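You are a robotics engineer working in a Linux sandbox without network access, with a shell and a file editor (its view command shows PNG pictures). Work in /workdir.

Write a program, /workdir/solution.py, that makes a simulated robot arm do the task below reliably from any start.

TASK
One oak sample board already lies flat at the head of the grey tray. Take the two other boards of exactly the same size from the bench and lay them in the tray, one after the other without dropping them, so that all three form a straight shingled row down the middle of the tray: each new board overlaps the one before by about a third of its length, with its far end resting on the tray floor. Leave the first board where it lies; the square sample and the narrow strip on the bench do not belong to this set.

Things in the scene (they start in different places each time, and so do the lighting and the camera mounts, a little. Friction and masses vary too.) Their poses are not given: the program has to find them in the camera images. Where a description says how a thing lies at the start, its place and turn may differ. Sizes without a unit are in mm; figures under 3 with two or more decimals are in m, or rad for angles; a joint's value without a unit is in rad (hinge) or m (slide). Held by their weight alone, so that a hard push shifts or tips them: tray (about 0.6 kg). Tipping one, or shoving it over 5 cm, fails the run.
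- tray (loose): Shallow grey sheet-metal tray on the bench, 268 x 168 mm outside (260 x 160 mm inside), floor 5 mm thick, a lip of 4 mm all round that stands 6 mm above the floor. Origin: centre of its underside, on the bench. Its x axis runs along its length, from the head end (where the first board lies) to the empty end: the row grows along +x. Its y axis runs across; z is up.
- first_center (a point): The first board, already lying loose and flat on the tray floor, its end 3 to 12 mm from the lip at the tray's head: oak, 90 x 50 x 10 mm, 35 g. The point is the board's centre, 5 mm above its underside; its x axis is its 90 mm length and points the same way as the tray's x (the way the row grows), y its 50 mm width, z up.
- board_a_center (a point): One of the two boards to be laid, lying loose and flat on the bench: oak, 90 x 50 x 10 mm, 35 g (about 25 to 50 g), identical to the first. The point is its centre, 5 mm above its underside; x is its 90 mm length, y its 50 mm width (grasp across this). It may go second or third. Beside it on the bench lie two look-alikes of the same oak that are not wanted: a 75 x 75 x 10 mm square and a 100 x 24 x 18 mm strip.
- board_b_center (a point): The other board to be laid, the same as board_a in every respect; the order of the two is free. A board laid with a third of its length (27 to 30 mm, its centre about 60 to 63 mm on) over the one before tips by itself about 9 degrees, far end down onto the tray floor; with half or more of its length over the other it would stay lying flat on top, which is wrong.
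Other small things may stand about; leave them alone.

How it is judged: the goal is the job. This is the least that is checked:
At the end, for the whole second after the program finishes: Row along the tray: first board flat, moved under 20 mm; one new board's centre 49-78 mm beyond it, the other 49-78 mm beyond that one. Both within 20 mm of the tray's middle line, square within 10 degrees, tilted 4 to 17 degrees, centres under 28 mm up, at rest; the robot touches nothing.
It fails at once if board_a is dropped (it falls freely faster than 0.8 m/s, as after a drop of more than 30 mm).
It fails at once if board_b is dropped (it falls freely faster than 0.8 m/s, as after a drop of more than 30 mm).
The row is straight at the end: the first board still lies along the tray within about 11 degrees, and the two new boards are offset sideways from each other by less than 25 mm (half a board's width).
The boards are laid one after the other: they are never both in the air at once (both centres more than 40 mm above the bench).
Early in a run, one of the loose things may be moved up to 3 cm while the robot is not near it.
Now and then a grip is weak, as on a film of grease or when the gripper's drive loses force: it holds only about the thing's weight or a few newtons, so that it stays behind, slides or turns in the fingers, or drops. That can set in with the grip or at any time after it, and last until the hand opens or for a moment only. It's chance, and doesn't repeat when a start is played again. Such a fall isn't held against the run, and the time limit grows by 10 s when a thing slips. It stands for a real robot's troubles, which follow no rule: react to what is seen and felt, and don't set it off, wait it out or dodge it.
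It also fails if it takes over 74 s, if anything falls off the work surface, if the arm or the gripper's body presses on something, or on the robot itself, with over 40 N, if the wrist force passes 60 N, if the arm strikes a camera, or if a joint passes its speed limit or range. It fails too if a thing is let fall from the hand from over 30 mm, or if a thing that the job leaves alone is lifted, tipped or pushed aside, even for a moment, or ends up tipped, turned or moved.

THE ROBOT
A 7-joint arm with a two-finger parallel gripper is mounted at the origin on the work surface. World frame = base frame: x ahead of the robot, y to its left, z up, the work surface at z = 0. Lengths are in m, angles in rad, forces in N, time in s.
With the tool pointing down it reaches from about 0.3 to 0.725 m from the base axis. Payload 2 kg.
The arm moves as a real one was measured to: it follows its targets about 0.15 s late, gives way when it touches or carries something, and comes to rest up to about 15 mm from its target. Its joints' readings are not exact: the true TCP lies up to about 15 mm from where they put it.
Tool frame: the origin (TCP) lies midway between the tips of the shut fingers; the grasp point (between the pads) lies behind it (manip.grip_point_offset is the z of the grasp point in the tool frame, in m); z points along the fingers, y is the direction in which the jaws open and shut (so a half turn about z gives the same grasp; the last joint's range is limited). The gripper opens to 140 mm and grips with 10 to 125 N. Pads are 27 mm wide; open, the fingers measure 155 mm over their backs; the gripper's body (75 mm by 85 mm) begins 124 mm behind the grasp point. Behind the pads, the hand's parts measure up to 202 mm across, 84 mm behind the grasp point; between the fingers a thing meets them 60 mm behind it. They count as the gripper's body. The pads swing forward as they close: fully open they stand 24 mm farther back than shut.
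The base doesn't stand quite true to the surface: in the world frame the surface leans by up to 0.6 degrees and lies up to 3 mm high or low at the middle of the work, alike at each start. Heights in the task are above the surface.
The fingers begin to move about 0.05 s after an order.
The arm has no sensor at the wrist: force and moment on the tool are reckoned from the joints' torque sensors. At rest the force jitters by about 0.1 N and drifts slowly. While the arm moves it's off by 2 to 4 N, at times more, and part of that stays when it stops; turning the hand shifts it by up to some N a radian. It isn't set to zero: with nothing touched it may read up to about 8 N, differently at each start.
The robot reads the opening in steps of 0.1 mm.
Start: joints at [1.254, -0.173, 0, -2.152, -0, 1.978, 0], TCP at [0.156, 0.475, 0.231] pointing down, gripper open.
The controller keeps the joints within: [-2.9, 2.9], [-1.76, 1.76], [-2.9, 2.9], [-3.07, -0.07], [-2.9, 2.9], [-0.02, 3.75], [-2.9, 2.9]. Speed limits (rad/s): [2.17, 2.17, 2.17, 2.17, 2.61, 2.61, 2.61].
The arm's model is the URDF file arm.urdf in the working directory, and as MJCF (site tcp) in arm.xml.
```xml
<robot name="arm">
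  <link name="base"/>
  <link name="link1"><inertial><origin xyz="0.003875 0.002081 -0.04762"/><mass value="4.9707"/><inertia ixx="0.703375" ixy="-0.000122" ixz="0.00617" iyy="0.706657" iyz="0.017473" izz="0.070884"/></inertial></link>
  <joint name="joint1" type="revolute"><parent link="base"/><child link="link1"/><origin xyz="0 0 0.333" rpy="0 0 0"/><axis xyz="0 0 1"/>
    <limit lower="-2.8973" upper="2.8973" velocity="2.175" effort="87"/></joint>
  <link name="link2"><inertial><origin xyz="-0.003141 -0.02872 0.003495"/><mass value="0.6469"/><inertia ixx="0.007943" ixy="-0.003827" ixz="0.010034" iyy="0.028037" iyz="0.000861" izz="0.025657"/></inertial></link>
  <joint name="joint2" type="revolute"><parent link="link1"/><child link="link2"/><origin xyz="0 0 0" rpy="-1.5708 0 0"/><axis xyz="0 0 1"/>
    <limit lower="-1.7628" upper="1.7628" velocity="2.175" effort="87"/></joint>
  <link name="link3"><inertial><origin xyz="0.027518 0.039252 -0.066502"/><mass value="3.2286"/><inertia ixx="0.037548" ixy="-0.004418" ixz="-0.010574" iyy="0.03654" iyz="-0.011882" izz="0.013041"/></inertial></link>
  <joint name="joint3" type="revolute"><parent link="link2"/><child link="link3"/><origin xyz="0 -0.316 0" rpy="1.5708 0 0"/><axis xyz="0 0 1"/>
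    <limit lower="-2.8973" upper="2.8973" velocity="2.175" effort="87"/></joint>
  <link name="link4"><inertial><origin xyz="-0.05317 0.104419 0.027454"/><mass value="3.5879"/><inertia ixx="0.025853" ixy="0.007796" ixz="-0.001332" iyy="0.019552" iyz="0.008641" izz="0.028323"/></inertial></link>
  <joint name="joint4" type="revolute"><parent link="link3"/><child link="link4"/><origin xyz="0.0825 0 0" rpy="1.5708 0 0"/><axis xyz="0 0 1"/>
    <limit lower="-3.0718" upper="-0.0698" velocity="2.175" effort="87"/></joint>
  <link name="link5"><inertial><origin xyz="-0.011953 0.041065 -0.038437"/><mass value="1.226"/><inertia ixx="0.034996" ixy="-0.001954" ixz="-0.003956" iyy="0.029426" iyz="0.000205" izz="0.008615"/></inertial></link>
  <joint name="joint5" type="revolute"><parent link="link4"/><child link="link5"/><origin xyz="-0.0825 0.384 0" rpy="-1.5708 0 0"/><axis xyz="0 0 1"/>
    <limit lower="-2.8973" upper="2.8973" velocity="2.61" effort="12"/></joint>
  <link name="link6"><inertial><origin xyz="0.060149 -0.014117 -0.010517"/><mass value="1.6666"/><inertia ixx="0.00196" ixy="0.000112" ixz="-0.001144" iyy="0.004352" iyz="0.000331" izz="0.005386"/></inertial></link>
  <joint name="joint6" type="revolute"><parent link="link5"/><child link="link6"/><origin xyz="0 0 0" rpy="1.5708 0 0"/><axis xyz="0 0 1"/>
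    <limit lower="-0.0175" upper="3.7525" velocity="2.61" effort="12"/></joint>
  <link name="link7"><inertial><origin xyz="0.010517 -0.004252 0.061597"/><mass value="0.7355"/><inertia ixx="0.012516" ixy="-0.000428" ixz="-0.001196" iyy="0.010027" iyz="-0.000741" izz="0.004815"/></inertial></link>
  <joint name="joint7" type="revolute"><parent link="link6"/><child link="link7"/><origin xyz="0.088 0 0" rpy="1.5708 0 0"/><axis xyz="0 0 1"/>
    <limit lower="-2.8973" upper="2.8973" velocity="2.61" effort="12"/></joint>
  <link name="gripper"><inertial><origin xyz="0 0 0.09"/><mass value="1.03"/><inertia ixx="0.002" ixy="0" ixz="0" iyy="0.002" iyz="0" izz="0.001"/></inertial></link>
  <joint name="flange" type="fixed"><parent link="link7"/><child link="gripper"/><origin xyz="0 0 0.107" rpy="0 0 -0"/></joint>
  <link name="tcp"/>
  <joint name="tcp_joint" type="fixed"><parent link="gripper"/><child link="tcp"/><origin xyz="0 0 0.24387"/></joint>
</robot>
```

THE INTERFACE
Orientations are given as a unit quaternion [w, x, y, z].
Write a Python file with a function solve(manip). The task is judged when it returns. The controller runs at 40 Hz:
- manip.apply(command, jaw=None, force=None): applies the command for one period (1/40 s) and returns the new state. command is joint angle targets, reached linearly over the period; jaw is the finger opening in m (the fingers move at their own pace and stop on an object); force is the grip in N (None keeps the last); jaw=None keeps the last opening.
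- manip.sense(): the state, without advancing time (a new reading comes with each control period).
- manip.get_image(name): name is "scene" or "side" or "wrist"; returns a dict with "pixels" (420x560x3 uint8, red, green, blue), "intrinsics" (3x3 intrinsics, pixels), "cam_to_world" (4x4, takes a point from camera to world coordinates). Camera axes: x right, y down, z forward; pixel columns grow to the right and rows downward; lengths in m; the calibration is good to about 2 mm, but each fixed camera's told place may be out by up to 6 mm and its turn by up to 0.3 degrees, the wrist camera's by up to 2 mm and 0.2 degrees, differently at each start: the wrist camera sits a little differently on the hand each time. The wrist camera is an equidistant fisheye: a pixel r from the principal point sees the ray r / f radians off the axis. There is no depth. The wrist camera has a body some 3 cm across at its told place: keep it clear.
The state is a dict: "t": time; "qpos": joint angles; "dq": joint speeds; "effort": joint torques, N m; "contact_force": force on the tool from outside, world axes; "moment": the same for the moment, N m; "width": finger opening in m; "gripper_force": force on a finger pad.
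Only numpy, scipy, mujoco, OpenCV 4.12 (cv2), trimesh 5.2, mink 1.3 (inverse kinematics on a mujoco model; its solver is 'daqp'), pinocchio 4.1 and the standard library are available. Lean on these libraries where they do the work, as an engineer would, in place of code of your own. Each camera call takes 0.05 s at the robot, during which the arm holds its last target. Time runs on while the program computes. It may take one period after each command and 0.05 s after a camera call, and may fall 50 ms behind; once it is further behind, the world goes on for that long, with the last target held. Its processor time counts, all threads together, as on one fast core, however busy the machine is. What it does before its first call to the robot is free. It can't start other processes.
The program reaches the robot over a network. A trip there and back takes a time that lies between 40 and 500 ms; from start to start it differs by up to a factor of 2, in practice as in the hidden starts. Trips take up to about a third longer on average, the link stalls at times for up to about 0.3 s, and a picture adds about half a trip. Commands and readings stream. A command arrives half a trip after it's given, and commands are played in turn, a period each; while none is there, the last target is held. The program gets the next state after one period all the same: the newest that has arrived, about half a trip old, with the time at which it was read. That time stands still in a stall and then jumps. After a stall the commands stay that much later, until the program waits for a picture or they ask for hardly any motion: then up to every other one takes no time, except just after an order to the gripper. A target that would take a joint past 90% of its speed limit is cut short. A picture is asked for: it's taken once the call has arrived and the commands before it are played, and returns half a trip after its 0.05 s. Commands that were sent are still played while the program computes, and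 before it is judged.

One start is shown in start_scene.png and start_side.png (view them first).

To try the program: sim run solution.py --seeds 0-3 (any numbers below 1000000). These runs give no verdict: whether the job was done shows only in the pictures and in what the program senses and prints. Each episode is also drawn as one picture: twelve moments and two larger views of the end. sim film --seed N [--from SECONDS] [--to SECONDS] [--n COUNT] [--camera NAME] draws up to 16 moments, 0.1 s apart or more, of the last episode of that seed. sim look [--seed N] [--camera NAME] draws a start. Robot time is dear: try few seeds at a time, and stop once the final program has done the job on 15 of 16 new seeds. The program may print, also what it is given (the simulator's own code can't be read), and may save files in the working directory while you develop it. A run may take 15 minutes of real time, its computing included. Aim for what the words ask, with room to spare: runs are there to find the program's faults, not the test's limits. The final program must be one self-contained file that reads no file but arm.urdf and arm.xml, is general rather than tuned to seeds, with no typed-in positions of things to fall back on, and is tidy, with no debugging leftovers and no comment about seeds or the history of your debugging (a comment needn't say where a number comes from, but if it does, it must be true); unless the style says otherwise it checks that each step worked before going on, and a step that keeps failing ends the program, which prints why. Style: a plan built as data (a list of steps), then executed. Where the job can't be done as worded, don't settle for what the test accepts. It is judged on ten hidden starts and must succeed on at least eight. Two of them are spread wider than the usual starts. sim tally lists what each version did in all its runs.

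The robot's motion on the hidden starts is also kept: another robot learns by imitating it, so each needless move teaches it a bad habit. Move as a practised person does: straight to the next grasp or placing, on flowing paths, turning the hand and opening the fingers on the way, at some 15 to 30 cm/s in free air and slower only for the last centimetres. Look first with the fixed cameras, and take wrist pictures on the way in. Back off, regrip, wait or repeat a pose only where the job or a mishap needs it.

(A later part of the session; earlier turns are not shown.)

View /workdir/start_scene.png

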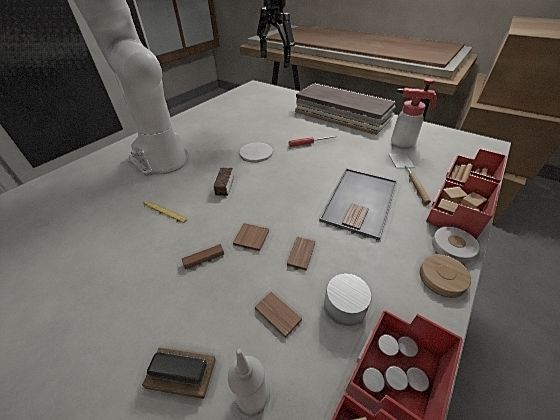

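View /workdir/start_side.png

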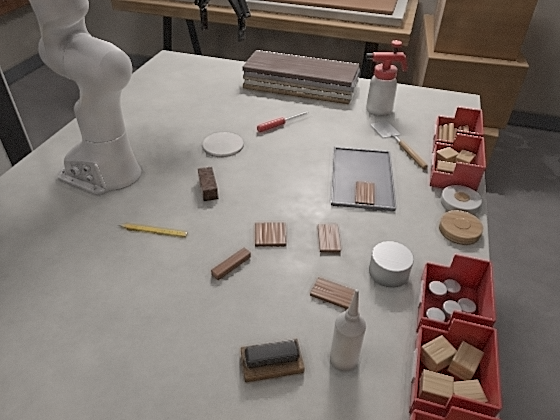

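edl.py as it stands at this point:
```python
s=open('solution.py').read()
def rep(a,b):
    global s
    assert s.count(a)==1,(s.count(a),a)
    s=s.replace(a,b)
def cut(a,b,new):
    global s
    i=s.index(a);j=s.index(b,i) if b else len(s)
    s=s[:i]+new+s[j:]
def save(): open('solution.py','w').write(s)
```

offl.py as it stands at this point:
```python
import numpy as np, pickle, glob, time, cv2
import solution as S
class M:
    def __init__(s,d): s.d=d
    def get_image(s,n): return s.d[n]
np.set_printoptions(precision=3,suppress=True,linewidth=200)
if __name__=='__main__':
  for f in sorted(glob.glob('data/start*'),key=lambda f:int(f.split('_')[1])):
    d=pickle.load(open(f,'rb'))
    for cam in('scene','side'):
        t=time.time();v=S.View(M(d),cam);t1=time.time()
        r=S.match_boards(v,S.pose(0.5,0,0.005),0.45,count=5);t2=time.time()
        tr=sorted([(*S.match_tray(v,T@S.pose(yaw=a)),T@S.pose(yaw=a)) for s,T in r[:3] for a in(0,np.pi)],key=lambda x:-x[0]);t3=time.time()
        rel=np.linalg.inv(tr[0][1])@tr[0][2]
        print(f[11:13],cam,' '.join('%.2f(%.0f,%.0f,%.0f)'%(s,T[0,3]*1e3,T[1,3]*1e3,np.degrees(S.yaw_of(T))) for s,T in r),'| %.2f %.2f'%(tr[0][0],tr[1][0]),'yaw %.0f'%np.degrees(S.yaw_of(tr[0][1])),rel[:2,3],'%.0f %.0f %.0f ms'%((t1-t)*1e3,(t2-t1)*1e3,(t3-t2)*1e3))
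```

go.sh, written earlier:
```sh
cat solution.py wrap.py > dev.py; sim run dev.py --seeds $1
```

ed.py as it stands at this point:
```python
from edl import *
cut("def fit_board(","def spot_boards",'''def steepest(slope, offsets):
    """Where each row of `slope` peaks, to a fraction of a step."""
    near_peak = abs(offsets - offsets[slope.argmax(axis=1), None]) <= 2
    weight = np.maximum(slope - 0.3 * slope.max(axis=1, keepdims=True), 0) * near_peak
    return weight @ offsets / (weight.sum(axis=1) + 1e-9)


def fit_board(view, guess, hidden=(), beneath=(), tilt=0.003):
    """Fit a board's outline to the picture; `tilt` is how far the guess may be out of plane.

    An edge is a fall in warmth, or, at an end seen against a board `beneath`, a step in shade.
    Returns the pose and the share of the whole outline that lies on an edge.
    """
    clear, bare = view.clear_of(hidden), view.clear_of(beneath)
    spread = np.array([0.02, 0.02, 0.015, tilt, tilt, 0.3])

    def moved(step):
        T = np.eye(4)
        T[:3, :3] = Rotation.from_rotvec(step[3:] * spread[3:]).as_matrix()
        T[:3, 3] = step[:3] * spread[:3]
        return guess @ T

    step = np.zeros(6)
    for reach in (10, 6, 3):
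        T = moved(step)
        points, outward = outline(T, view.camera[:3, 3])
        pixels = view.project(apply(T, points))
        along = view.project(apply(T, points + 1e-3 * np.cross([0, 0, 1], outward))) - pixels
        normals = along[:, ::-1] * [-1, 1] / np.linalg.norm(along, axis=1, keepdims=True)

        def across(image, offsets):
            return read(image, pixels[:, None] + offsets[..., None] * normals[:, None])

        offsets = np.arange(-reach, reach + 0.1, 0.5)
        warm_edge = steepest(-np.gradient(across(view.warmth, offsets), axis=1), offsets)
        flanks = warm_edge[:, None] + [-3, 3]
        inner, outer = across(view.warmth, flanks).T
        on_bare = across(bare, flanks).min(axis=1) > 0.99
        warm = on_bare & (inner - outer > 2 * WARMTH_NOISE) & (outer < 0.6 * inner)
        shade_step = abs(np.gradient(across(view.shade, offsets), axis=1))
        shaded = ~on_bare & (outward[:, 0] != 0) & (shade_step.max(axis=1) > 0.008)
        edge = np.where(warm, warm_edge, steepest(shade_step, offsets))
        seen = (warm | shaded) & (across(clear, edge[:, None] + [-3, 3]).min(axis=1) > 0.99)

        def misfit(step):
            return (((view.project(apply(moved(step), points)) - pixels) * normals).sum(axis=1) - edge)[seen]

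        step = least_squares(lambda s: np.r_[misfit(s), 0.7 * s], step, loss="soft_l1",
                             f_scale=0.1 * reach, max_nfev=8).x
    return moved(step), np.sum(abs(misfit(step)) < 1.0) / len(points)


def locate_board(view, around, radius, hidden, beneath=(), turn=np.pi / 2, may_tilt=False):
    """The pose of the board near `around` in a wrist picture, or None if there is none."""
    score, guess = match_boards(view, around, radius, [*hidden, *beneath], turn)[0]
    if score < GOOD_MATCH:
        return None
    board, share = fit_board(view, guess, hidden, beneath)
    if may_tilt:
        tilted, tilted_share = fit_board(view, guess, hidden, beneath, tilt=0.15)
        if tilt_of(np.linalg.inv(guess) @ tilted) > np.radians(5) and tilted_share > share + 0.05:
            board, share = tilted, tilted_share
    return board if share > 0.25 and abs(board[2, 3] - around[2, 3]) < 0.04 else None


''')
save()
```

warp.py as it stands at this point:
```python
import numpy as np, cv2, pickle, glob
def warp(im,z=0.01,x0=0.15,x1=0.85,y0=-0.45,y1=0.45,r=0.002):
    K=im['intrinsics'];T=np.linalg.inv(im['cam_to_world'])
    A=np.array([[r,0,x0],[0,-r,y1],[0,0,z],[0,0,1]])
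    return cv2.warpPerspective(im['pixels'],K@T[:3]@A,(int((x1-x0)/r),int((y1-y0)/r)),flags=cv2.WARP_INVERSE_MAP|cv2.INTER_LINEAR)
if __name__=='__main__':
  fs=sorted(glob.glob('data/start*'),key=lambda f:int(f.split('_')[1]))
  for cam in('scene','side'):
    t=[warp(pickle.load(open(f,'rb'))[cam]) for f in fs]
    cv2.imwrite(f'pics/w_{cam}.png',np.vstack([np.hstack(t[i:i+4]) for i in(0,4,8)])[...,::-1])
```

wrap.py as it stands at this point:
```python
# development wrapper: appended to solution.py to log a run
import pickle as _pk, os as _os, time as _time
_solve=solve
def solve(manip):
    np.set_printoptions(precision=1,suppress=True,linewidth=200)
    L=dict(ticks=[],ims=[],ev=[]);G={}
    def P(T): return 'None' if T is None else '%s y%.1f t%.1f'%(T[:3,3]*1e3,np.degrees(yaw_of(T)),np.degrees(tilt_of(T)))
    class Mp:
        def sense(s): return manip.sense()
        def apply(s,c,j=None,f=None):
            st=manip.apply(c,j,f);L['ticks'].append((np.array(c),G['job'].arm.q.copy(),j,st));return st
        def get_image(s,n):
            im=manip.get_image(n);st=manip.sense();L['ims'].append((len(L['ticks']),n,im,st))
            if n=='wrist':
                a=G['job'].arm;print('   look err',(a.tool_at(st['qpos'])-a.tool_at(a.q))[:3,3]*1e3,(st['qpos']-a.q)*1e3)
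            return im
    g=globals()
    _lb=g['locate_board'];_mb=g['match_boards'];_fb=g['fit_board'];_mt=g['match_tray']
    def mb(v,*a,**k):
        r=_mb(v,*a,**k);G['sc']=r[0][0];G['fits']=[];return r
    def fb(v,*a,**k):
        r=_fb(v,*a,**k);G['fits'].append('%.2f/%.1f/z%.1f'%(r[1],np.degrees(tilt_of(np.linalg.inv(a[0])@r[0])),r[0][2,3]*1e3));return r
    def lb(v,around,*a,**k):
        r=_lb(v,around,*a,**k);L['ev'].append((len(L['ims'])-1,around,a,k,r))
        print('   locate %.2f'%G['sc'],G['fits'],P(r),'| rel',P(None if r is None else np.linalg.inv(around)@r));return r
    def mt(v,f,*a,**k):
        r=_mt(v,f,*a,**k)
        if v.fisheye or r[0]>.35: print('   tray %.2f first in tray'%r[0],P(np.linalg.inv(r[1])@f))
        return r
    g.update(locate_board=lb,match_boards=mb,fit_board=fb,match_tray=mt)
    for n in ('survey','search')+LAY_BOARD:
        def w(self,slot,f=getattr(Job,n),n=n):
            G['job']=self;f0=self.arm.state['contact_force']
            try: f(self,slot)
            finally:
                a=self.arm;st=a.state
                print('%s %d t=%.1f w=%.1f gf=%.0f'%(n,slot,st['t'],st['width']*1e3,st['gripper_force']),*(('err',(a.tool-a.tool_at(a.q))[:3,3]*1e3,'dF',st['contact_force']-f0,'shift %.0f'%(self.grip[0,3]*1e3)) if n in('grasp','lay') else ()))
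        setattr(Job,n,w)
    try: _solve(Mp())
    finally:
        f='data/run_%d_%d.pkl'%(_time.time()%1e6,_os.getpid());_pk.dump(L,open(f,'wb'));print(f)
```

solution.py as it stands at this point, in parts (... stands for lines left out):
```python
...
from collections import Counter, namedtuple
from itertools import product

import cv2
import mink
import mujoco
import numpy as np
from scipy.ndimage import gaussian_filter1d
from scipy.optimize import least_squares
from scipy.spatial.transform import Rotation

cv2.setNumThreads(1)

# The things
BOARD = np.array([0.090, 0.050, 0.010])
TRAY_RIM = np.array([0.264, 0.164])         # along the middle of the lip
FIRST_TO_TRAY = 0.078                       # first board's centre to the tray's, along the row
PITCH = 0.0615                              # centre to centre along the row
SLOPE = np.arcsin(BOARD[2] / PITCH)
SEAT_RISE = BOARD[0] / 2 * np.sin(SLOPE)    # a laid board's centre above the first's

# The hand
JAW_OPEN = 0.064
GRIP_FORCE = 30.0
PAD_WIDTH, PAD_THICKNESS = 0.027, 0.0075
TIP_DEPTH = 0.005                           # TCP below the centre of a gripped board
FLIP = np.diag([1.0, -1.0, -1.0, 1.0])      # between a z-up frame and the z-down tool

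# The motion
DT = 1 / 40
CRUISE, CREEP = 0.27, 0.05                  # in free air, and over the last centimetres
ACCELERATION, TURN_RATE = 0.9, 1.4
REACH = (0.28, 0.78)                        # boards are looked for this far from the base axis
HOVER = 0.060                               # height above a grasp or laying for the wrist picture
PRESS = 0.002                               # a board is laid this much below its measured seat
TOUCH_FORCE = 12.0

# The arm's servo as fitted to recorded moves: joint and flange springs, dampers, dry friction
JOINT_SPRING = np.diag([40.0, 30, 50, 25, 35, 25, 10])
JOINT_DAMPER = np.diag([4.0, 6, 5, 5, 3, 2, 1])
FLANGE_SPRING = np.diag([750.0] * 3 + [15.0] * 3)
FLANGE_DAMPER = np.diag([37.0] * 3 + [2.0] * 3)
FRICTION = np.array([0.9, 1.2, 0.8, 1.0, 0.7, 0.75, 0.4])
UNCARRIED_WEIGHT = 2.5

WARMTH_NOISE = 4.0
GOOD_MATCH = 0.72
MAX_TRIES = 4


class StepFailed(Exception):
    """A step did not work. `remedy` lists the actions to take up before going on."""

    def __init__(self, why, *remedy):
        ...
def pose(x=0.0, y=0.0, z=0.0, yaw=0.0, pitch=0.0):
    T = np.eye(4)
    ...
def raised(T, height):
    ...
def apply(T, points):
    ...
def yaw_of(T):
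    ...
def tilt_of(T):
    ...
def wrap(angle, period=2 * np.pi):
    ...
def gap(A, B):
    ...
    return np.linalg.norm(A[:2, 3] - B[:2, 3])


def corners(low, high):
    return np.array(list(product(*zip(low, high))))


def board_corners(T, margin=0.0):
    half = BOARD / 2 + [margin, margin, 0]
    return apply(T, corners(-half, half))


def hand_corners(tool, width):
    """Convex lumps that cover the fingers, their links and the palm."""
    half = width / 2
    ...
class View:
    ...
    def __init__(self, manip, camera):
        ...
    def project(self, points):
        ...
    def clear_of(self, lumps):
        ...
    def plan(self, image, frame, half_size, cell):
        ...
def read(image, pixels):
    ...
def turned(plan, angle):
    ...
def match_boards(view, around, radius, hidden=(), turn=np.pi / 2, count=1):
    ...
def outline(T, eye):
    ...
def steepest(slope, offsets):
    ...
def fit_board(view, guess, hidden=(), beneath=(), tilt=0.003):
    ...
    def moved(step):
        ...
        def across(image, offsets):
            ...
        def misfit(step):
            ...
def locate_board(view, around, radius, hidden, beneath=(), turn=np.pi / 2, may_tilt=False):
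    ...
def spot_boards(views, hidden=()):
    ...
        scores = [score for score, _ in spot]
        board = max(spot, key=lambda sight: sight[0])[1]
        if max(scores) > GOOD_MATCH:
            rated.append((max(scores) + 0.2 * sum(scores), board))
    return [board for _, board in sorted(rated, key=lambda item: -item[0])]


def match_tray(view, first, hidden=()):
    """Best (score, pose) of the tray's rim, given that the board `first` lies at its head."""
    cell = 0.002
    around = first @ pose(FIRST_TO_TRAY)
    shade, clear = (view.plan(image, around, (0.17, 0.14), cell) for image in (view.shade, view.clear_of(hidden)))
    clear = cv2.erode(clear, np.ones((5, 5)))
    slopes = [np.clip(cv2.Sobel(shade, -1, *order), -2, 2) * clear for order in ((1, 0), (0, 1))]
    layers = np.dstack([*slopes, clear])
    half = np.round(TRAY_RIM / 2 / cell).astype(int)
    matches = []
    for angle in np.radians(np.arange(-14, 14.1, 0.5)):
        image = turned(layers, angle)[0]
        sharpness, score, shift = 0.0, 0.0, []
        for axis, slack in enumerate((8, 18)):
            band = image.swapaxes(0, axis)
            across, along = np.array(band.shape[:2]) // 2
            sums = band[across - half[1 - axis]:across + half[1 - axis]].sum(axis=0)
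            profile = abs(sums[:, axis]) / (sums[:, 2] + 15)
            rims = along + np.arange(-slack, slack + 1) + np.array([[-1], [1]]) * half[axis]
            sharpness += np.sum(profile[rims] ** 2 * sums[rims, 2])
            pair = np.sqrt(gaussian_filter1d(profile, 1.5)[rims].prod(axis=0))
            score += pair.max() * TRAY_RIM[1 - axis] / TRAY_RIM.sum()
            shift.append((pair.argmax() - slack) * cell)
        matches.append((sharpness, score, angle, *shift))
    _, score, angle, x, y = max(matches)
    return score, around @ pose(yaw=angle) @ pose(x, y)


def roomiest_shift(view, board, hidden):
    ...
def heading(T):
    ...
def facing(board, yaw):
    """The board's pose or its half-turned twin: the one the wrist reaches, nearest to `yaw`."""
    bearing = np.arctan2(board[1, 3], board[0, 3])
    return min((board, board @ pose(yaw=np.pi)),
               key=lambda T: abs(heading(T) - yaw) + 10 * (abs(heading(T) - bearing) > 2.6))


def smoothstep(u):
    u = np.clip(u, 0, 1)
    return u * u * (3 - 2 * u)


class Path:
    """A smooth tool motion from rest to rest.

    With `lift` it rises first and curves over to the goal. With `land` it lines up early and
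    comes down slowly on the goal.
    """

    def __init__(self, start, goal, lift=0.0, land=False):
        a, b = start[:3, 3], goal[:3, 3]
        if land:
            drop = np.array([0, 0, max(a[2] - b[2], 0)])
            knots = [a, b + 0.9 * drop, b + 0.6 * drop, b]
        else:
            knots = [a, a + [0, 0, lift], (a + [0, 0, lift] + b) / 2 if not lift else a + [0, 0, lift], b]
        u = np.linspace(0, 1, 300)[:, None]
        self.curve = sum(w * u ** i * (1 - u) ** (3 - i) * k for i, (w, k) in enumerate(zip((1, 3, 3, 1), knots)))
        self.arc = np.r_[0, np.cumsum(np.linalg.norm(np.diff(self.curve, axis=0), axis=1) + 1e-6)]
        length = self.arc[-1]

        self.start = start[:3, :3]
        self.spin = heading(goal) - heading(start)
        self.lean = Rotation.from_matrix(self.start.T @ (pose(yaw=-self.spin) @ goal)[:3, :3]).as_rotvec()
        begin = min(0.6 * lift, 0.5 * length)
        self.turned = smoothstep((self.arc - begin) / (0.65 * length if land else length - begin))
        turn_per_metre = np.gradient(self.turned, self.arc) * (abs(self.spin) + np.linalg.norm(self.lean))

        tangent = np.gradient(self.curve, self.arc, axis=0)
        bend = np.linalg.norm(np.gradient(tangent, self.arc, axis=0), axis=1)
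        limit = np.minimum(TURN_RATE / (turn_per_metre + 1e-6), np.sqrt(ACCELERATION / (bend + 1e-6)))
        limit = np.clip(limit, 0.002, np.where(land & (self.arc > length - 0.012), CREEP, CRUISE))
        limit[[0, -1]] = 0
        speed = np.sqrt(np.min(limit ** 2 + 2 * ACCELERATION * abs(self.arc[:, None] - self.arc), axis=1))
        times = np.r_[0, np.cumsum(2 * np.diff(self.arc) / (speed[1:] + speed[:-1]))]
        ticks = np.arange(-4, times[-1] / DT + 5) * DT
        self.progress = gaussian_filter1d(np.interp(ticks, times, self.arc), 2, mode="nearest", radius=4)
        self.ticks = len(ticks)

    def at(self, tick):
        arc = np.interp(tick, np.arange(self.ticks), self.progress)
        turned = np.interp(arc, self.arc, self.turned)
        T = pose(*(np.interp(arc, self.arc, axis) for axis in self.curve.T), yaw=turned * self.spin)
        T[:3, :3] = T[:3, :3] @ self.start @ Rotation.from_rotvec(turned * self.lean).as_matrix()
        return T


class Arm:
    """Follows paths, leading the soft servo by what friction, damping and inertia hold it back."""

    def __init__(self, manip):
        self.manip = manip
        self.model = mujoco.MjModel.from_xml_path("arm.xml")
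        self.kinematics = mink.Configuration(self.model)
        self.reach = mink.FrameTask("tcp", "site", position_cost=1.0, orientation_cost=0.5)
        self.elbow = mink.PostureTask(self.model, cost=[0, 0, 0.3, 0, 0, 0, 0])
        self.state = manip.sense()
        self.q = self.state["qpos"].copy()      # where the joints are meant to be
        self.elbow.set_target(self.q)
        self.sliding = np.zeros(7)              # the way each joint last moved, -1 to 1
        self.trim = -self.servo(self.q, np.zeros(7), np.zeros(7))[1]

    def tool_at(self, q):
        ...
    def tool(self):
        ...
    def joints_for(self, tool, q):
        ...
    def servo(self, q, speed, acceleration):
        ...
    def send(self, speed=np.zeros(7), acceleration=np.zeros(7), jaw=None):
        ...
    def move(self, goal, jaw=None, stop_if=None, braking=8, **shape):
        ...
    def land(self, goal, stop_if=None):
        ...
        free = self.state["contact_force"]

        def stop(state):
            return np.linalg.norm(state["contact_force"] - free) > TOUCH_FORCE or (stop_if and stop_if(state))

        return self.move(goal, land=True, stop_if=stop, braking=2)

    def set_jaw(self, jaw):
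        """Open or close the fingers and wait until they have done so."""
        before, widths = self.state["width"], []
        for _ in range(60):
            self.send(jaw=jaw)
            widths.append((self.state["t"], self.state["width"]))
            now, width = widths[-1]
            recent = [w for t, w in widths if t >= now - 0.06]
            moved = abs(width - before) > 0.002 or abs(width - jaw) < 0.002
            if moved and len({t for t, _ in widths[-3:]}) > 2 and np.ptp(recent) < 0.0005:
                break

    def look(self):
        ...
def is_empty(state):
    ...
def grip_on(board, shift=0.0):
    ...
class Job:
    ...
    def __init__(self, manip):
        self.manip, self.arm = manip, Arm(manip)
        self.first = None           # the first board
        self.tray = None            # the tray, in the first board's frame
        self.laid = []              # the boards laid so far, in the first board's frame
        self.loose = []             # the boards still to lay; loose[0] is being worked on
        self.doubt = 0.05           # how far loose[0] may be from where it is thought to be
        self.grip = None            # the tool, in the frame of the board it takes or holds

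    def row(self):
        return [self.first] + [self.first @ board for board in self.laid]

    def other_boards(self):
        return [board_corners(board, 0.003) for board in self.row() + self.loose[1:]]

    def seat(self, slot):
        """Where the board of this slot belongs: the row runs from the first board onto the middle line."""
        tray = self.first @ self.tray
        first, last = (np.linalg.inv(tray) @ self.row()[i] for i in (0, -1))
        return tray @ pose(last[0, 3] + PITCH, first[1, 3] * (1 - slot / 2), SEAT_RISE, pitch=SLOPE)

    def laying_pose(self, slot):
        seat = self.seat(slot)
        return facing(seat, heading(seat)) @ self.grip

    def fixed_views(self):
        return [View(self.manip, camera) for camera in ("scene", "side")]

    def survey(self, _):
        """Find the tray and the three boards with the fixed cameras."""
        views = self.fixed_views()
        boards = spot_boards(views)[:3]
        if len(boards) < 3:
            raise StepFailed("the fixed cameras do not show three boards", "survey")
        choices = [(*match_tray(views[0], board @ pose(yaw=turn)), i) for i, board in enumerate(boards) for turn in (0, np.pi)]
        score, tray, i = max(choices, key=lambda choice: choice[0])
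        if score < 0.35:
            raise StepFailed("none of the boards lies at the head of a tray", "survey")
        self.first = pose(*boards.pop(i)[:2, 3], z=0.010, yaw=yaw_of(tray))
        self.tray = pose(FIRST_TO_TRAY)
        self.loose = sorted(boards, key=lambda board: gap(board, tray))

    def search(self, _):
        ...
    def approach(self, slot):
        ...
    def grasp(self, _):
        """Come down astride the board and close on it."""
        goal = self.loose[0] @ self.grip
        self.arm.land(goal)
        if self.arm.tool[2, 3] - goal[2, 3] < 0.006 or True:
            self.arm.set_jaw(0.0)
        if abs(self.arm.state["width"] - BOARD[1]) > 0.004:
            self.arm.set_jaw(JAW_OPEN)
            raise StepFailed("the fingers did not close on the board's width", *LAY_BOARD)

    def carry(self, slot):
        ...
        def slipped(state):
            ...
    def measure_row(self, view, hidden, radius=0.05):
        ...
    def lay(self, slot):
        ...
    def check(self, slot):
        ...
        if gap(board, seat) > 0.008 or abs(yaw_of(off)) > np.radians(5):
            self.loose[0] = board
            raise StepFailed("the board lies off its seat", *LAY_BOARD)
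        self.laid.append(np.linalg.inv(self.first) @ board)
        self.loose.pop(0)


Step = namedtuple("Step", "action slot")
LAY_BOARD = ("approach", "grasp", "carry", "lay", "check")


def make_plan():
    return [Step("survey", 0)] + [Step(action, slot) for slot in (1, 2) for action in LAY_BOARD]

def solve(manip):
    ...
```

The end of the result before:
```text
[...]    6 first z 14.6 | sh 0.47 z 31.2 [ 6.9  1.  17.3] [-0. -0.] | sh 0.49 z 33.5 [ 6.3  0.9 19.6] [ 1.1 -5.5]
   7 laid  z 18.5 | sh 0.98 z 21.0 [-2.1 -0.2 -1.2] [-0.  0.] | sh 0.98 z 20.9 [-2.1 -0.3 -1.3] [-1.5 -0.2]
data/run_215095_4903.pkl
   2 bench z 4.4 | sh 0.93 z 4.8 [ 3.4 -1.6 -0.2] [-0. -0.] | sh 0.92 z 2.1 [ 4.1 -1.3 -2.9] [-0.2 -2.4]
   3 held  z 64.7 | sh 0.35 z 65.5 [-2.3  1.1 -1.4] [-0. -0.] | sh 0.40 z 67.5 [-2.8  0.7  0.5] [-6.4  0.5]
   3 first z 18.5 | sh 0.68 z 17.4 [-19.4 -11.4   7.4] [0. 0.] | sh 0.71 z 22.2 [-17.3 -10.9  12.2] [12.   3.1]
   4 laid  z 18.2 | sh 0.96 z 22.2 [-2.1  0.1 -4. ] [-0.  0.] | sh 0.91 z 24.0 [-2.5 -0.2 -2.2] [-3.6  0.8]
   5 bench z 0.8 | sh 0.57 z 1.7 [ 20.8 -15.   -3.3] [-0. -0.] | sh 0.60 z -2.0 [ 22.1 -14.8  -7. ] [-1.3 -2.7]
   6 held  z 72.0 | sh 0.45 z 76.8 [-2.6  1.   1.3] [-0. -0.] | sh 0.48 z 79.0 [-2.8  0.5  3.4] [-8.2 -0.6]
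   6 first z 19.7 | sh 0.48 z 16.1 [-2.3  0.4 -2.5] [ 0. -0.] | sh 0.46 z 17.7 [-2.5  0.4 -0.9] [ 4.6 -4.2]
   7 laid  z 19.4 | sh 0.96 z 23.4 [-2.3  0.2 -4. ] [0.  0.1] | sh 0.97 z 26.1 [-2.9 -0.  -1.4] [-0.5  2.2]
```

```bash
cd /workdir; cat > ed.py <<'E'
from edl import *
rep("TIP_DEPTH = 0.005                           # TCP below the centre of a gripped board","TIP_DEPTH = 0.001                           # TCP below a board's measured centre: the tips just clear the bench")
rep("HOVER = 0.060 ","HOVER = 0.065 ")
rep("PRESS = 0.002                               # a board is laid this much below its measured seat","PRESS = 0.007                               # a board is sent this far below its measured seat, so that it touches")
rep("0.9, 1.4","0.9, 1.7")
rep("        seen = (warm | shaded) &","""        if shaded.any():                        # a step in shade is the top face's edge
            points[shaded, 2] = BOARD[2] / 2
        seen = (warm | shaded) &""")
rep("""        if shaded.any():                        # a step in shade is the top face's edge
            points[shaded, 2] = BOARD[2] / 2
""","""        points[shaded, 2] = BOARD[2] / 2        # a step in shade is the top face's edge
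""")
cut("def locate_board","    board, share = fit_board",'''def is_same(A, B):
    """Whether two sightings are of one board."""
    return gap(A, B) < 0.035 and abs(wrap(yaw_of(A) - yaw_of(B), np.pi)) < np.radians(15)


def locate_board(view, around, radius, hidden, others=(), turn=np.pi / 2, may_tilt=False):
    """The pose of the board near `around` in a wrist picture, or None if there is none.

    `others` are the poses of known boards, which it may lie on but is not to be mistaken for.
    """
    beneath = [board_corners(board) for board in others]
    guess = next((board for score, board in match_boards(view, around, radius, hidden + beneath, turn, count=2)
                  if score > GOOD_MATCH and not any(is_same(board, other) for other in others)), None)
    if guess is None:
        return None
''')
rep("""def board_corners(T, margin=0.0):
    half = BOARD / 2 + [margin, margin, 0]
""","""def board_corners(T):
    half = BOARD / 2 + [0.003, 0.003, 0]
""")
cut("def spot_boards","def match_tray",'''def spot_boards(views, others=()):
    """Poses of the boards, besides `others`, that the fixed cameras see; the surest first."""
    hidden = [board_corners(board) for board in others]
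    sightings = [(score, board) for view in views
                 for score, board in match_boards(view, pose(0.5, 0, BOARD[2] / 2), 0.48, hidden, count=7)
                 if REACH[0] < np.hypot(*board[:2, 3]) < REACH[1]]
    boards = []
    for score, board in sorted(sightings, key=lambda sighting: -sighting[0]):
        if score > GOOD_MATCH and not any(is_same(board, other) for other in [*others, *boards]):
            boards.append(board)
    return boards


''')
rep("np.arange(-14, 14.1, 0.5)","np.arange(-12, 12.1, 0.75)")
rep("enumerate((8, 18))","enumerate((12, 18))")
cut("def smoothstep","class Arm",'''class Path:
    """A smooth tool motion from rest to rest, sampled once a period.

    With `lift` it rises first and curves over to the goal. With `land` it lines up early and
    comes down slowly on the goal.
    """

    def __init__(self, start, goal, lift=0.0, land=False):
        a, b, up = start[:3, 3], goal[:3, 3], np.array([0, 0, 1.0])
        if land:
            drop = max(a[2] - b[2], 0) * up
            knots = [a, b + 0.9 * drop, b + 0.6 * drop, b]
        else:
            knots = [a, a + lift * up, a + lift * up, b]
        curve = BPoly(np.array(knots)[:, None], [0, 1])(np.linspace(0, 1, 200))
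        arc = np.r_[0, np.cumsum(np.linalg.norm(np.diff(curve, axis=0), axis=1) + 1e-6)]
        length = arc[-1]

        self.start = start[:3, :3]
        self.spin = heading(goal) - heading(start)
        self.lean = Rotation.from_matrix(self.start.T @ (pose(yaw=-self.spin) @ goal)[:3, :3]).as_rotvec()
        turn_from, turn_to = min(0.6 * lift, 0.5 * length), 0.7 * length if land else length
        turned = np.interp(arc, [turn_from, turn_to], [0, 1])
        turn_time = (abs(self.spin) + np.linalg.norm(self.lean)) / TURN_RATE
        cruise = min(CRUISE, (turn_to - turn_from) / (turn_time + 1e-6))

        bend = np.linalg.norm(np.gradient(np.gradient(curve, arc, axis=0), arc, axis=0), axis=1)
        limit = np.minimum(cruise, np.sqrt(ACCELERATION / (bend + 1e-6)))
        if land:
            limit = np.where(arc > length - 0.015, np.minimum(limit, CREEP), limit)
        limit[[0, -1]] = 0
        speed = np.sqrt(np.min(limit ** 2 + 2 * ACCELERATION * abs(arc[:, None] - arc), axis=1))
        times = np.r_[0, np.cumsum(2 * np.diff(arc) / (speed[1:] + speed[:-1]))]
        ticks = np.arange(-4, times[-1] / DT + 5) * DT
        self.samples = [gaussian_filter1d(np.interp(ticks, times, column), 2, mode="nearest", radius=4)
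                        for column in (*curve.T, turned)]
        self.ticks = len(ticks)

    def at(self, tick):
        *position, turned = (np.interp(tick, np.arange(self.ticks), column) for column in self.samples)
        T = pose(*position, yaw=turned * self.spin)
        T[:3, :3] = T[:3, :3] @ self.start @ Rotation.from_rotvec(turned * self.lean).as_matrix()
        return T


''')
rep("from scipy.ndimage","from scipy.interpolate import BPoly\nfrom scipy.ndimage")
rep("        self.trim = -self.servo(self.q, np.zeros(7), np.zeros(7))[1]","        self.trim = np.zeros(7)                 # torque that the servo model is found to lack")
cut("    def land(","    def set_jaw",'''    def fly(self, goal, jaw):
        """Move through free air, rising first if the goal is higher."""
        self.move(goal, jaw, lift=0.8 * max(goal[2, 3] - self.tool[2, 3], 0))

    def land(self, goal, stop_if=lambda state: False):
        """Come down on `goal`, or on what the hand meets before it."""
        free = self.state["contact_force"]

        def force(state):
            return np.linalg.norm(state["contact_force"] - free)

        for _ in range(MAX_TRIES):
            if self.move(goal, land=True, braking=2, stop_if=lambda state: force(state) > TOUCH_FORCE or stop_if(state)):
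                return
            for _ in range(8):                  # a real touch is still felt at rest
                self.send()
            if force(self.state) > TOUCH_FORCE / 3 or stop_if(self.state):
                return

''')
cut("    def other_boards","    def seat",'''    def other_boards(self):
        return self.row() + self.loose[1:]

''')
cut("    def survey","Step = namedtuple",'''    def measure_first(self, view, hidden):
        """Update the first board's pose from a wrist picture; False if it cannot be made out."""
        hidden = hidden + [board_corners(board) for board in self.row()[1:]]
        first = locate_board(view, self.first, 0.055, hidden, turn=np.radians(15))
        if first is not None:
            self.first = first
        return first is not None

    def survey(self, _):
        """Find the tray and the three boards with the fixed cameras."""
        views = self.fixed_views()
        boards = spot_boards(views)[:3]
        if len(boards) < 3:
            raise StepFailed("the fixed cameras do not show three boards", "survey")
        for view in views:
            score, tray, i = max(((*match_tray(view, board @ pose(yaw=turn)), i)
                                  for i, board in enumerate(boards) for turn in (0, np.pi)), key=lambda match: match[0])
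            if score > GOOD_TRAY:
                break
        else:
            raise StepFailed("none of the boards lies at the head of a tray", "survey")
        self.first = pose(*boards.pop(i)[:2, 3], TRAY_FLOOR + BOARD[2] / 2, yaw_of(tray))
        self.loose = sorted(boards, key=lambda board: gap(board, tray))

    def search(self, _):
        """Lift the hand out of the way and find a lost board with the fixed cameras."""
        tool = self.arm.tool
        self.arm.fly(raised(tool, max(CLEAR_VIEW - tool[2, 3], 0.04)), JAW_OPEN)
        boards = spot_boards(self.fixed_views(), self.other_boards())
        if not boards:
            raise StepFailed("the board is nowhere to be seen", "search", *LAY_BOARD)
        self.loose[0], self.doubt = boards[0], NEAR

    def approach(self, slot):
        """Bring the open hand over the board and measure it; follow it up if it lies far off."""
        for _ in range(2):
            board = facing(self.loose[0], heading(self.seat(slot)))
            self.arm.fly(raised(grip_on(board), HOVER), JAW_OPEN)
            view, hand = self.arm.look()
            found = locate_board(view, board, self.doubt, hand, self.other_boards(), may_tilt=True)
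            if found is None:
                raise StepFailed("the board is not under the hand", "search", *LAY_BOARD)
            self.loose[0], self.doubt = facing(found, heading(board)), NEAR
            if gap(found, board) < NEAR and abs(heading(self.loose[0]) - heading(board)) < 0.5:
                break
        self.grip = grip_on(np.eye(4), roomiest_shift(view, self.loose[0], hand))

    def grasp(self, _):
        """Come down astride the board and close on it."""
        goal = self.loose[0] @ self.grip
        self.arm.land(goal)
        if self.arm.is_stopped_above(goal):
            raise StepFailed("a finger came down on something", *LAY_BOARD)
        self.arm.set_jaw(0.0)
        state = self.arm.state
        if abs(state["width"] - BOARD[1]) > 0.004:
            self.arm.set_jaw(JAW_OPEN)
            raise StepFailed("the fingers did not close on the board's width", *LAY_BOARD)
        if state["gripper_force"] < GRIP_FORCE / 3:
            self.arm.set_jaw(JAW_OPEN)
            raise StepFailed("the grip is weak", *LAY_BOARD[1:])

    def carry(self, slot):
        """Carry the board over its seat; measure the row, the tray and the board in the hand."""
        lost_at = []

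        def slipped(state):
            if is_empty(state):
                lost_at.append(self.arm.tool)
            return bool(lost_at)

        lift = max(CARRY_HEIGHT - self.arm.tool[2, 3], 0.02)
        if self.arm.move(raised(self.laying_pose(slot), HOVER), lift=lift, stop_if=slipped):
            view, hand = self.arm.look()
        if slipped(self.arm.state):
            self.loose[0], self.doubt = pose(*lost_at[0][:2, 3], BOARD[2] / 2, yaw_of(lost_at[0])), FAR
            raise StepFailed("the board slipped from the fingers", *LAY_BOARD)

        tool = self.arm.tool
        held = tool @ np.linalg.inv(self.grip)
        found = locate_board(view, held, 0.02, hand, self.row(), turn=0.0, may_tilt=True)
        if found is not None:
            held, self.grip = found, np.linalg.inv(found) @ tool
        hidden = hand + [board_corners(held)]
        if not self.measure_first(view, hidden):
            raise StepFailed("the first board cannot be made out", *LAY_BOARD[2:])
        if not self.laid:
            score, tray = match_tray(view, self.first, hidden + [board_corners(self.first)])
            if score > GOOD_TRAY:
                self.tray = np.linalg.inv(self.first) @ tray

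    def lay(self, slot):
        """Set the board down on its seat and let go."""
        self.arm.land(raised(self.laying_pose(slot), -PRESS), stop_if=is_empty)
        self.arm.set_jaw(JAW_OPEN)
        if self.arm.state["width"] < BOARD[1] + 0.005:
            raise StepFailed("the fingers did not open", *LAY_BOARD[3:])

    def check(self, slot):
        """Rise from the board and see that it lies on its seat."""
        seat = self.seat(slot)
        self.arm.fly(raised(facing(seat, heading(seat)) @ FLIP, HOVER), JAW_OPEN)
        view, hand = self.arm.look()
        board = locate_board(view, seat, FAR, hand, self.other_boards(), may_tilt=True)
        if board is None:
            raise StepFailed("the board is not in the row", "search", *LAY_BOARD)
        self.loose[0] = board
        if gap(board, seat) > 0.008 or abs(wrap(yaw_of(board) - yaw_of(seat))) > np.radians(5):
            raise StepFailed("the board lies off its seat", *LAY_BOARD)
        self.laid.append(np.linalg.inv(self.first) @ self.loose.pop(0))


''')
rep('''        if self.arm.is_stopped_above(goal):''','''        if touched and self.arm.tool[2, 3] - goal[2, 3] > 0.008:''')
rep("        self.arm.land(goal)\n","        touched = self.arm.land(goal)\n")
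rep('''or on what the hand meets before it."""''','''or on what the hand meets before it. True if it was stopped early."""''')
rep('''stop_if(state)):
                return
''','''stop_if(state)):
                return False
''')
rep('''stop_if(self.state):
                return
''','''stop_if(self.state):
                break
        return True
''')
rep("        self.tray = None            # the tray","        self.tray = pose(FIRST_TO_TRAY)  # the tray")
rep("self.doubt = 0.05           #","self.doubt = NEAR           #")
rep("GOOD_MATCH = 0.72\n","GOOD_MATCH, GOOD_TRAY = 0.72, 0.3\nNEAR, FAR = 0.055, 0.12\n")
rep("PRESS =","CARRY_HEIGHT, CLEAR_VIEW = 0.085, 0.22\nPRESS =")
rep("FIRST_TO_TRAY =","TRAY_FLOOR = 0.005\nFIRST_TO_TRAY =")
save()
E
python ed.py; sed -i 's/if v.fisheye or r\[0\]>.35/if v.fisheye or r[0]>.3/' wrap.py
python - <<'E'
from offl import *
for f in sorted(glob.glob('data/start*')):
    d=pickle.load(open(f,'rb'));vs=[S.View(M(d),c) for c in('scene','side')];b=S.spot_boards(vs)
    print(len(b),[sorted([round(S.match_tray(v,x@S.pose(yaw=t))[0],2) for x in b[:3] for t in(0,np.pi)])[-2:] for v in vs])
E
bash go.sh 6-9
```

```text
3 [[np.float64(0.18), np.float64(0.63)], [np.float64(0.17), np.float64(0.59)]]
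3 [[np.float64(0.2), np.float64(0.58)], [np.float64(0.19), np.float64(0.53)]]
3 [[np.float64(0.23), np.float64(0.78)], [np.float64(0.13), np.float64(0.48)]]
3 [[np.float64(0.22), np.float64(0.71)], [np.float64(0.24), np.float64(0.74)]]
3 [[np.float64(0.21), np.float64(0.65)], [np.float64(0.18), np.float64(0.58)]]
3 [[np.float64(0.21), np.float64(0.8)], [np.float64(0.21), np.float64(0.74)]]
3 [[np.float64(0.14), np.float64(0.58)], [np.float64(0.16), np.float64(0.59)]]
3 [[np.float64(0.22), np.float64(0.59)], [np.float64(0.23), np.float64(0.68)]]
3 [[np.float64(0.22), np.float64(0.63)], [np.float64(0.16), np.float64(0.62)]]
4 [[np.float64(0.24), np.float64(0.73)], [np.float64(0.14), np.float64(0.47)]]
3 [[np.float64(0.19), np.float64(0.6)], [np.float64(0.11), np.float64(0.4)]]
3 [[np.float64(0.19), np.float64(0.61)], [np.float64(0.13), np.float64(0.42)]]
seed 6: ran (27.18 s, 0.48 s of it while the program computed)
  peaks (forces smoothed over 0.04 s; joint_speed as a share of its limit): {'wrist_N': 10.27, 'joint_speed': 0.44}
  printed:
       tray 0.63 first in tray [-67.9  -3.9   0. ] y-3.0 t0.0
    survey 0 t=0.0 w=140.0 gf=0
       look err [ 1.1 -0.4 -0.4] [-0.6  0.2  0.  -1.7  0.2  5.6  0.2]
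       locate 0.93 ['1.00/0.0/z9.6', '1.00/2.3/z10.9'] [697.2 -38.9   9.6] y88.1 t0.0 | rel [-9.9 -0.   4.6] y-1.9 t0.0
    approach 1 t=4.6 w=64.1 gf=0
    grasp 1 t=5.9 w=48.1 gf=31 err [-1.  -0.1  1. ] dF [2.4 1.4 0. ] shift 0
    carry 1 t=6.6 w=0.0 gf=0
    carry (slot 1) failed: the board slipped from the fingers
       look err [-0.1 -0.1  0. ] [-0.1 -0.2 -0.1 -0.2  0.1 -0.1 -0.4]
       locate 0.93 ['1.00/0.0/z9.1', '1.00/2.6/z10.8'] [695.8 -39.2   9.1] y88.3 t0.0 | rel [-0.1  1.5  4.1] y-0.2 t0.0
    approach 1 t=7.6 w=64.1 gf=0
    grasp 1 t=8.9 w=48.1 gf=31 err [-1.   0.1  0.9] dF [-1.  -0.   0.2] shift 0
    carry 1 t=9.6 w=0.0 gf=0
    carry (slot 1) failed: the board slipped from the fingers
       look err [ 0.  -0.   0.1] [ 0.1 -0.1 -0.1 -0.1 -0.   0.1  0.1]
       locate 0.93 ['1.00/0.0/z9.1', '1.00/2.3/z10.5'] [694.4 -39.1   9.1] y88.3 t0.0 | rel [-0.   1.5  4.1] y-0.1 t0.0
    approach 1 t=10.6 w=64.1 gf=0
    grasp 1 t=11.9 w=48.1 gf=31 err [-1.1  0.2  0.7] dF [ 0.1 -0.9 -2.2] shift 0
       look err [-1.4  1.1 -0.3] [ 1.1  0.4  0.2  0.5  5.  -3.1 -7.6]
       locate 0.89 ['0.50/0.0/z84.9', '0.52/3.1/z82.8'] [465.5 111.7  84.9] y85.7 t9.2 | rel [0.  0.5 2.9] y-0.1 t0.0
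       locate 0.93 ['0.62/0.0/z16.9'] [465.6  38.8  16.9] y83.3 t0.0 | rel [-9.8 -3.9  6.9] y-2.2 t0.0
       tray 0.47 first in tray [-54.   8.   0.] y0.0 t0.0
    carry 1 t=14.2 w=48.1 gf=31
    lay 1 t=15.8 w=63.9 gf=0 err [-0.3 -0.7  2.7] dF [-0.7  1.9 -0.6] shift -0
       look err [ 2.2 -0.1  0.6] [ 0.2  0.9  0.2  1.6 -5.5  3.5  9. ]
       locate 0.92 ['0.91/0.1/z23.7', '0.92/2.1/z26.9'] [478.8  97.8  23.7] y83.3 t9.4 | rel [-1.3 -2.1 -0.7] y0.0 t0.1
    check 1 t=16.9 w=64.1 gf=0
       look err [-1.8 -0.8  0.1] [ 1.4  0.  -4.4  1.5 -0.1 -5.9 -8.1]
       locate 0.90 ['0.86/0.0/z6.8', '0.86/1.3/z7.1'] [ 441.9 -236.9    6.8] y-11.1 t0.0 | rel [-3.5 -7.5  1.8] y-3.6 t0.0
    approach 2 t=19.1 w=64.1 gf=0
    grasp 2 t=20.4 w=47.9 gf=30 err [ 0.4 -0.5  0.6] dF [-0.6 -0.5 -0.4] shift 0
       look err [-0.2  2.7 -1.1] [ 0.1  0.2  2.5 -3.1  4.   7.4  5.8]
       locate 0.89 ['0.43/0.0/z89.9', '0.44/6.8/z85.6'] [487.2 162.1  89.9] y82.7 t9.0 | rel [0.4 0.5 1.8] y-0.2 t0.0
       locate 0.93 ['0.55/0.0/z16.9'] [466.   38.6  16.9] y82.8 t0.0 | rel [-0.1 -0.4  0. ] y-0.5 t0.0
    carry 2 t=23.1 w=47.9 gf=30
    lay 2 t=24.7 w=63.9 gf=0 err [-2.  -1.8  2.3] dF [ 0.2  0.8 -0.4] shift -0
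       look err [ 0.8 -0.8  0.7] [-1.3  0.1  1.3  1.8 -4.2 -1.9  2.2]
       locate 0.93 ['0.77/0.0/z25.2', '0.76/2.7/z28.8'] [489.7 154.9  25.2] y83.4 t9.4 | rel [-3.4 -0.8  0.5] y0.6 t0.0
    check 2 t=25.8 w=64.1 gf=0
    The three boards lie in a shingled row.
    data/run_215438_8630.pkl
seed 7: ran (19.12 s, 0.38 s of it while the program computed)
  peaks (forces smoothed over 0.04 s; joint_speed as a share of its limit): {'wrist_N': 7.48, 'joint_speed': 0.69}
  printed:
       tray 0.73 first in tray [-79.8   2.9   0. ] y3.7 t0.0
    survey 0 t=0.0 w=140.0 gf=0
       look err [-1.2 -0.7 -0.9] [-1.5  3.3  0.4  2.8 -1.1 -5.6 -0.5]
       locate 0.92 ['1.00/0.0/z5.4', '1.00/2.8/z6.9'] [463.7 -24.    5.4] y131.8 t0.0 | rel [-5.8  2.1  0.4] y-3.2 t0.0
    approach 1 t=3.8 w=64.1 gf=0
    grasp 1 t=5.1 w=48.1 gf=31 err [ 0.4 -0.1  0.6] dF [1.8 0.  4.2] shift 0
       look err [ 2.1  2.9 -0.7] [ 0.1 -1.2  0.4 -4.8  5.7 14.  -5.5]
       locate 0.89 ['0.52/0.0/z83.8', '0.56/2.2/z88.4'] [630.5 103.7  83.8] y79.8 t8.8 | rel [-0.2  0.   2.2] y0.8 t0.0
       locate 0.90 ['0.65/0.0/z16.1'] [625.6  28.6  16.1] y79.5 t0.0 | rel [ -9.7 -11.3   6.1] y0.8 t0.0
       tray 0.48 first in tray [-54.   8.   0.] y1.5 t0.0
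    carry 1 t=6.9 w=48.1 gf=31
    lay 1 t=8.3 w=63.9 gf=0 err [-2.  -1.8  2.5] dF [-2.5 -0.9  2.2] shift 0
       look err [ 1.2 -1.2  0.4] [ 1.7  2.5 -1.9  4.4 -4.6 -2.   6.5]
       locate 0.90 ['0.84/0.1/z24.4', '0.85/3.2/z29.5'] [643.1  84.5  24.4] y78.0 t9.4 | rel [-3.3 -1.5  0.5] y0.0 t0.1
    check 1 t=9.4 w=64.1 gf=0
       look err [-2.9 -0.4  0.8] [ 0.2 -2.9 -2.  -0.8  0.  -8.5 -0.9]
       locate 0.93 ['0.68/0.0/z4.2', '0.68/3.4/z6.5'] [ 640.4 -184.1    4.2] y51.4 t0.0 | rel [ 14.9 -20.5  -0.8] y-1.1 t0.0
    approach 2 t=11.1 w=64.1 gf=0
    grasp 2 t=12.8 w=48.2 gf=31 err [ 2.4 -0.2  1. ] dF [-1.3  0.1  2. ] shift 0
       look err [ 0.9  3.  -1. ] [-1.9 -0.6  3.3 -3.9  4.5  9.8 -8.1]
       locate 0.90 ['0.56/0.0/z92.1', '0.57/0.6/z91.6'] [659.5 147.1  92.1] y78.6 t8.8 | rel [-0.7 -0.3  4.7] y0.2 t0.0
       locate 0.91 ['0.52/0.0/z18.0'] [625.3  27.5  18. ] y79.1 t0.0 | rel [-1.1  0.1  2. ] y-0.4 t0.0
    carry 2 t=15.2 w=48.2 gf=31
    lay 2 t=16.7 w=63.9 gf=0 err [-2.  -1.5  1.8] dF [-0.9  0.9  0.4] shift 1
       look err [ 1.3 -0.6  0.2] [-0.2  3.6  1.2  5.9 -5.5 -2.6  9.5]
       locate 0.91 ['0.78/0.1/z25.4', '0.81/4.0/z32.0'] [659.6 139.9  25.4] y77.6 t9.4 | rel [-2.7 -1.4 -0.4] y-0.0 t0.1
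    check 2 t=17.8 w=64.1 gf=0
    The three boards lie in a shingled row.
    data/run_215419_8635.pkl
seed 8: ran (21.58 s, 0.4 s of it while the program computed)
  peaks (forces smoothed over 0.04 s; joint_speed as a share of its limit): {'wrist_N': 8.42, 'joint_speed': 0.43}
  printed:
       tray 0.61 first in tray [-77.8  -1.1   0. ] y3.7 t0.0
    survey 0 t=0.0 w=140.0 gf=0
       look err [-0.5 -0.4 -0.8] [-4.3  3.7  3.5  2.7 -0.3 -3.   0.1]
       locate 0.93 ['1.00/0.0/z3.4', '1.00/2.3/z4.8'] [ 410.1 -129.3    3.4] y75.0 t0.0 | rel [-3.2  9.9 -1.6] y0.0 t0.0
    approach 1 t=4.3 w=64.1 gf=0
    grasp 1 t=5.7 w=48.2 gf=31 err [0.7 0.2 0.7] dF [-0.7 -1.7 -2.4] shift 0
       look err [ 0.6  2.9 -0.6] [-0.  -1.   1.  -3.9  5.5 10.8 -8.3]
       locate 0.92 ['0.54/0.0/z82.9', '0.54/0.9/z83.9'] [536.8 207.4  82.9] y101.7 t8.9 | rel [1.8 0.3 1.4] y0.1 t0.0
       locate 0.91 ['0.60/0.0/z16.1'] [549.9 140.4  16.1] y100.0 t0.0 | rel [-1.9 -0.6  6.1] y-1.2 t0.0
       tray 0.49 first in tray [-54.   0.   0.] y0.0 t0.0
    carry 1 t=8.1 w=48.2 gf=31
    lay 1 t=9.8 w=64.1 gf=0 err [-1.4 -2.5  1.5] dF [0.6 0.8 1.8] shift -2
       look err [ 1.3 -1.2  0.6] [ 3.7  1.1 -4.1  2.4 -5.3 -1.5  9.1]
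       locate 0.91 ['0.80/0.1/z24.5', '0.80/4.0/z31.1'] [541.3 196.9  24.5] y100.1 t9.4 | rel [-4.5 -1.4  0.4] y0.1 t0.1
    check 1 t=10.9 w=64.1 gf=0
       look err [-2.1 -0.9 -0.1] [ 0.3 -1.2 -2.1 -1.1 -2.  -4.1 -1.4]
       locate 0.93 ['0.86/0.0/z5.2', '0.86/3.0/z6.9'] [ 531.7 -165.1    5.2] y125.7 t0.0 | rel [-2.4 -5.9  0.2] y-1.8 t0.0
    approach 2 t=13.3 w=64.1 gf=0
    grasp 2 t=14.7 w=48.1 gf=31 err [-1.   0.4  0.7] dF [-1.6 -1.6  1.3] shift 0
       look err [-0.4  3.  -0.4] [ 0.6  0.   0.8 -1.2  7.1  5.4 -7.1]
       locate 0.92 ['0.53/0.0/z88.0', '0.54/1.2/z89.0'] [528.7 259.3  88. ] y100.2 t8.9 | rel [-0.8  0.3 -0.1] y-0.0 t0.0
       locate 0.91 ['0.54/0.0/z17.6'] [550.3 140.   17.6] y99.2 t0.0 | rel [-0.5 -0.3  1.5] y-0.8 t0.0
    carry 2 t=17.4 w=48.1 gf=31
    lay 2 t=18.9 w=63.9 gf=0 err [-1. -2.  2.] dF [-2.3  0.2  1.7] shift 1
       look err [ 1.2 -0.6  0.5] [-0.   1.6  0.4  3.2 -5.4 -2.   8.5]
       locate 0.92 ['0.80/0.1/z23.7', '0.80/3.8/z30.0'] [532.9 253.4  23.7] y99.1 t9.4 | rel [-3.6 -1.1 -1.9] y-0.1 t0.1
    check 2 t=20.2 w=64.1 gf=0
    The three boards lie in a shingled row.
    data/run_215421_8631.pkl
seed 9: ran (22.69 s, 0.5 s of it while the program computed)
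  peaks (forces smoothed over 0.04 s; joint_speed as a share of its limit): {'wrist_N': 7.0, 'joint_speed': 0.38}
  printed:
       tray 0.60 first in tray [-73.8   4.9   0. ] y3.7 t0.0
    survey 0 t=0.0 w=140.0 gf=0
       look err [ 1.7 -1.3 -0.3] [-0.9  0.6 -0.1 -1.5  0.   8.4  0.5]
       locate 0.92 ['0.89/0.0/z6.6', '0.89/3.2/z8.5'] [ 628.5 -249.9    6.6] y31.5 t0.0 | rel [ -5.  -11.    1.6] y1.5 t0.0
    approach 1 t=4.8 w=64.1 gf=0
    grasp 1 t=6.2 w=48.1 gf=31 err [-1.2  0.4  1. ] dF [-0.8  0.7 -1.1] shift 0
       look err [-1.5  1.9 -0.5] [-0.8  0.   2.7 -0.3  3.7 -2.2 -1.1]
       locate 0.88 ['0.46/0.0/z83.7', '0.47/5.8/z77.9'] [653.5 130.1  83.7] y100.7 t9.1 | rel [1.7 1.1 2.2] y-0.6 t0.0
       locate 0.92 ['0.70/0.0/z18.4'] [678.3  48.   18.4] y101.9 t0.0 | rel [-19.7  -6.2   8.4] y0.6 t0.0
       tray 0.44 first in tray [-60.   4.  -0.] y1.5 t0.0
    carry 1 t=8.6 w=48.1 gf=31
    lay 1 t=10.2 w=63.9 gf=0 err [-2.1 -1.4  2.1] dF [0.7 0.1 0.5] shift -2
       look err [ 1.2 -0.7 -0.1] [-0.4  3.6  0.7  5.3 -4.1 -2.3  1.8]
       locate 0.92 ['0.73/0.1/z24.1', '0.79/4.5/z31.7'] [669.2 106.5  24.1] y101.2 t9.4 | rel [-2.1  0.4 -2. ] y0.8 t0.1
    check 1 t=11.3 w=64.1 gf=0
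       look err [-2.8 -0.7  0.9] [ 5.1 -3.  -8.6 -1.1  2.  -5.9 -9.5]
       locate 0.93 ['1.00/0.0/z5.4', '1.00/1.6/z5.9'] [ 495.8 -354.1    5.4] y23.6 t0.0 | rel [-11.7  13.8   0.4] y1.1 t0.0
    approach 2 t=14.0 w=64.1 gf=0
    grasp 2 t=15.4 w=48.1 gf=31 err [ 0.3 -0.2  0.5] dF [ 0.4 -0.8  0.8] shift 0
       look err [-0.1  2.9 -1.1] [-0.3 -0.5  2.8 -3.9  2.4  7.3  7.5]
       locate 0.88 ['0.50/0.0/z91.0', '0.49/1.0/z89.6'] [658.9 171.7  91. ] y99.7 t9.1 | rel [1.4 1.2 1.7] y-0.4 t0.0
       locate 0.91 ['0.55/0.0/z19.7'] [679.4  48.   19.7] y101.6 t0.0 | rel [-0.3 -1.   1.4] y-0.3 t0.0
    carry 2 t=18.5 w=48.1 gf=31
    lay 2 t=20.1 w=63.9 gf=0 err [-1.4 -1.8  2.4] dF [0.5 0.7 2.4] shift -1
       look err [ 1.3 -0.8  0.2] [-0.8  3.4  0.9  5.7 -4.2 -2.7  1.5]
       locate 0.92 ['0.70/0.1/z25.1', '0.80/5.9/z36.4'] [663.1 163.   36.4] y100.5 t15.2 | rel [-6.  -0.1  8.5] y0.4 t5.9
    check 2 t=21.3 w=64.1 gf=0
    The three boards lie in a shingled row.
    data/run_215423_8634.pkl
seed 6 drawn, picture: /workdir/pics/film_22_6.png
seed 7 drawn, picture: /workdir/pics/film_22_7.png
seed 8 drawn, picture: /workdir/pics/film_22_8.png
seed 9 drawn, picture: /workdir/pics/film_22_9.png
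4 run
```

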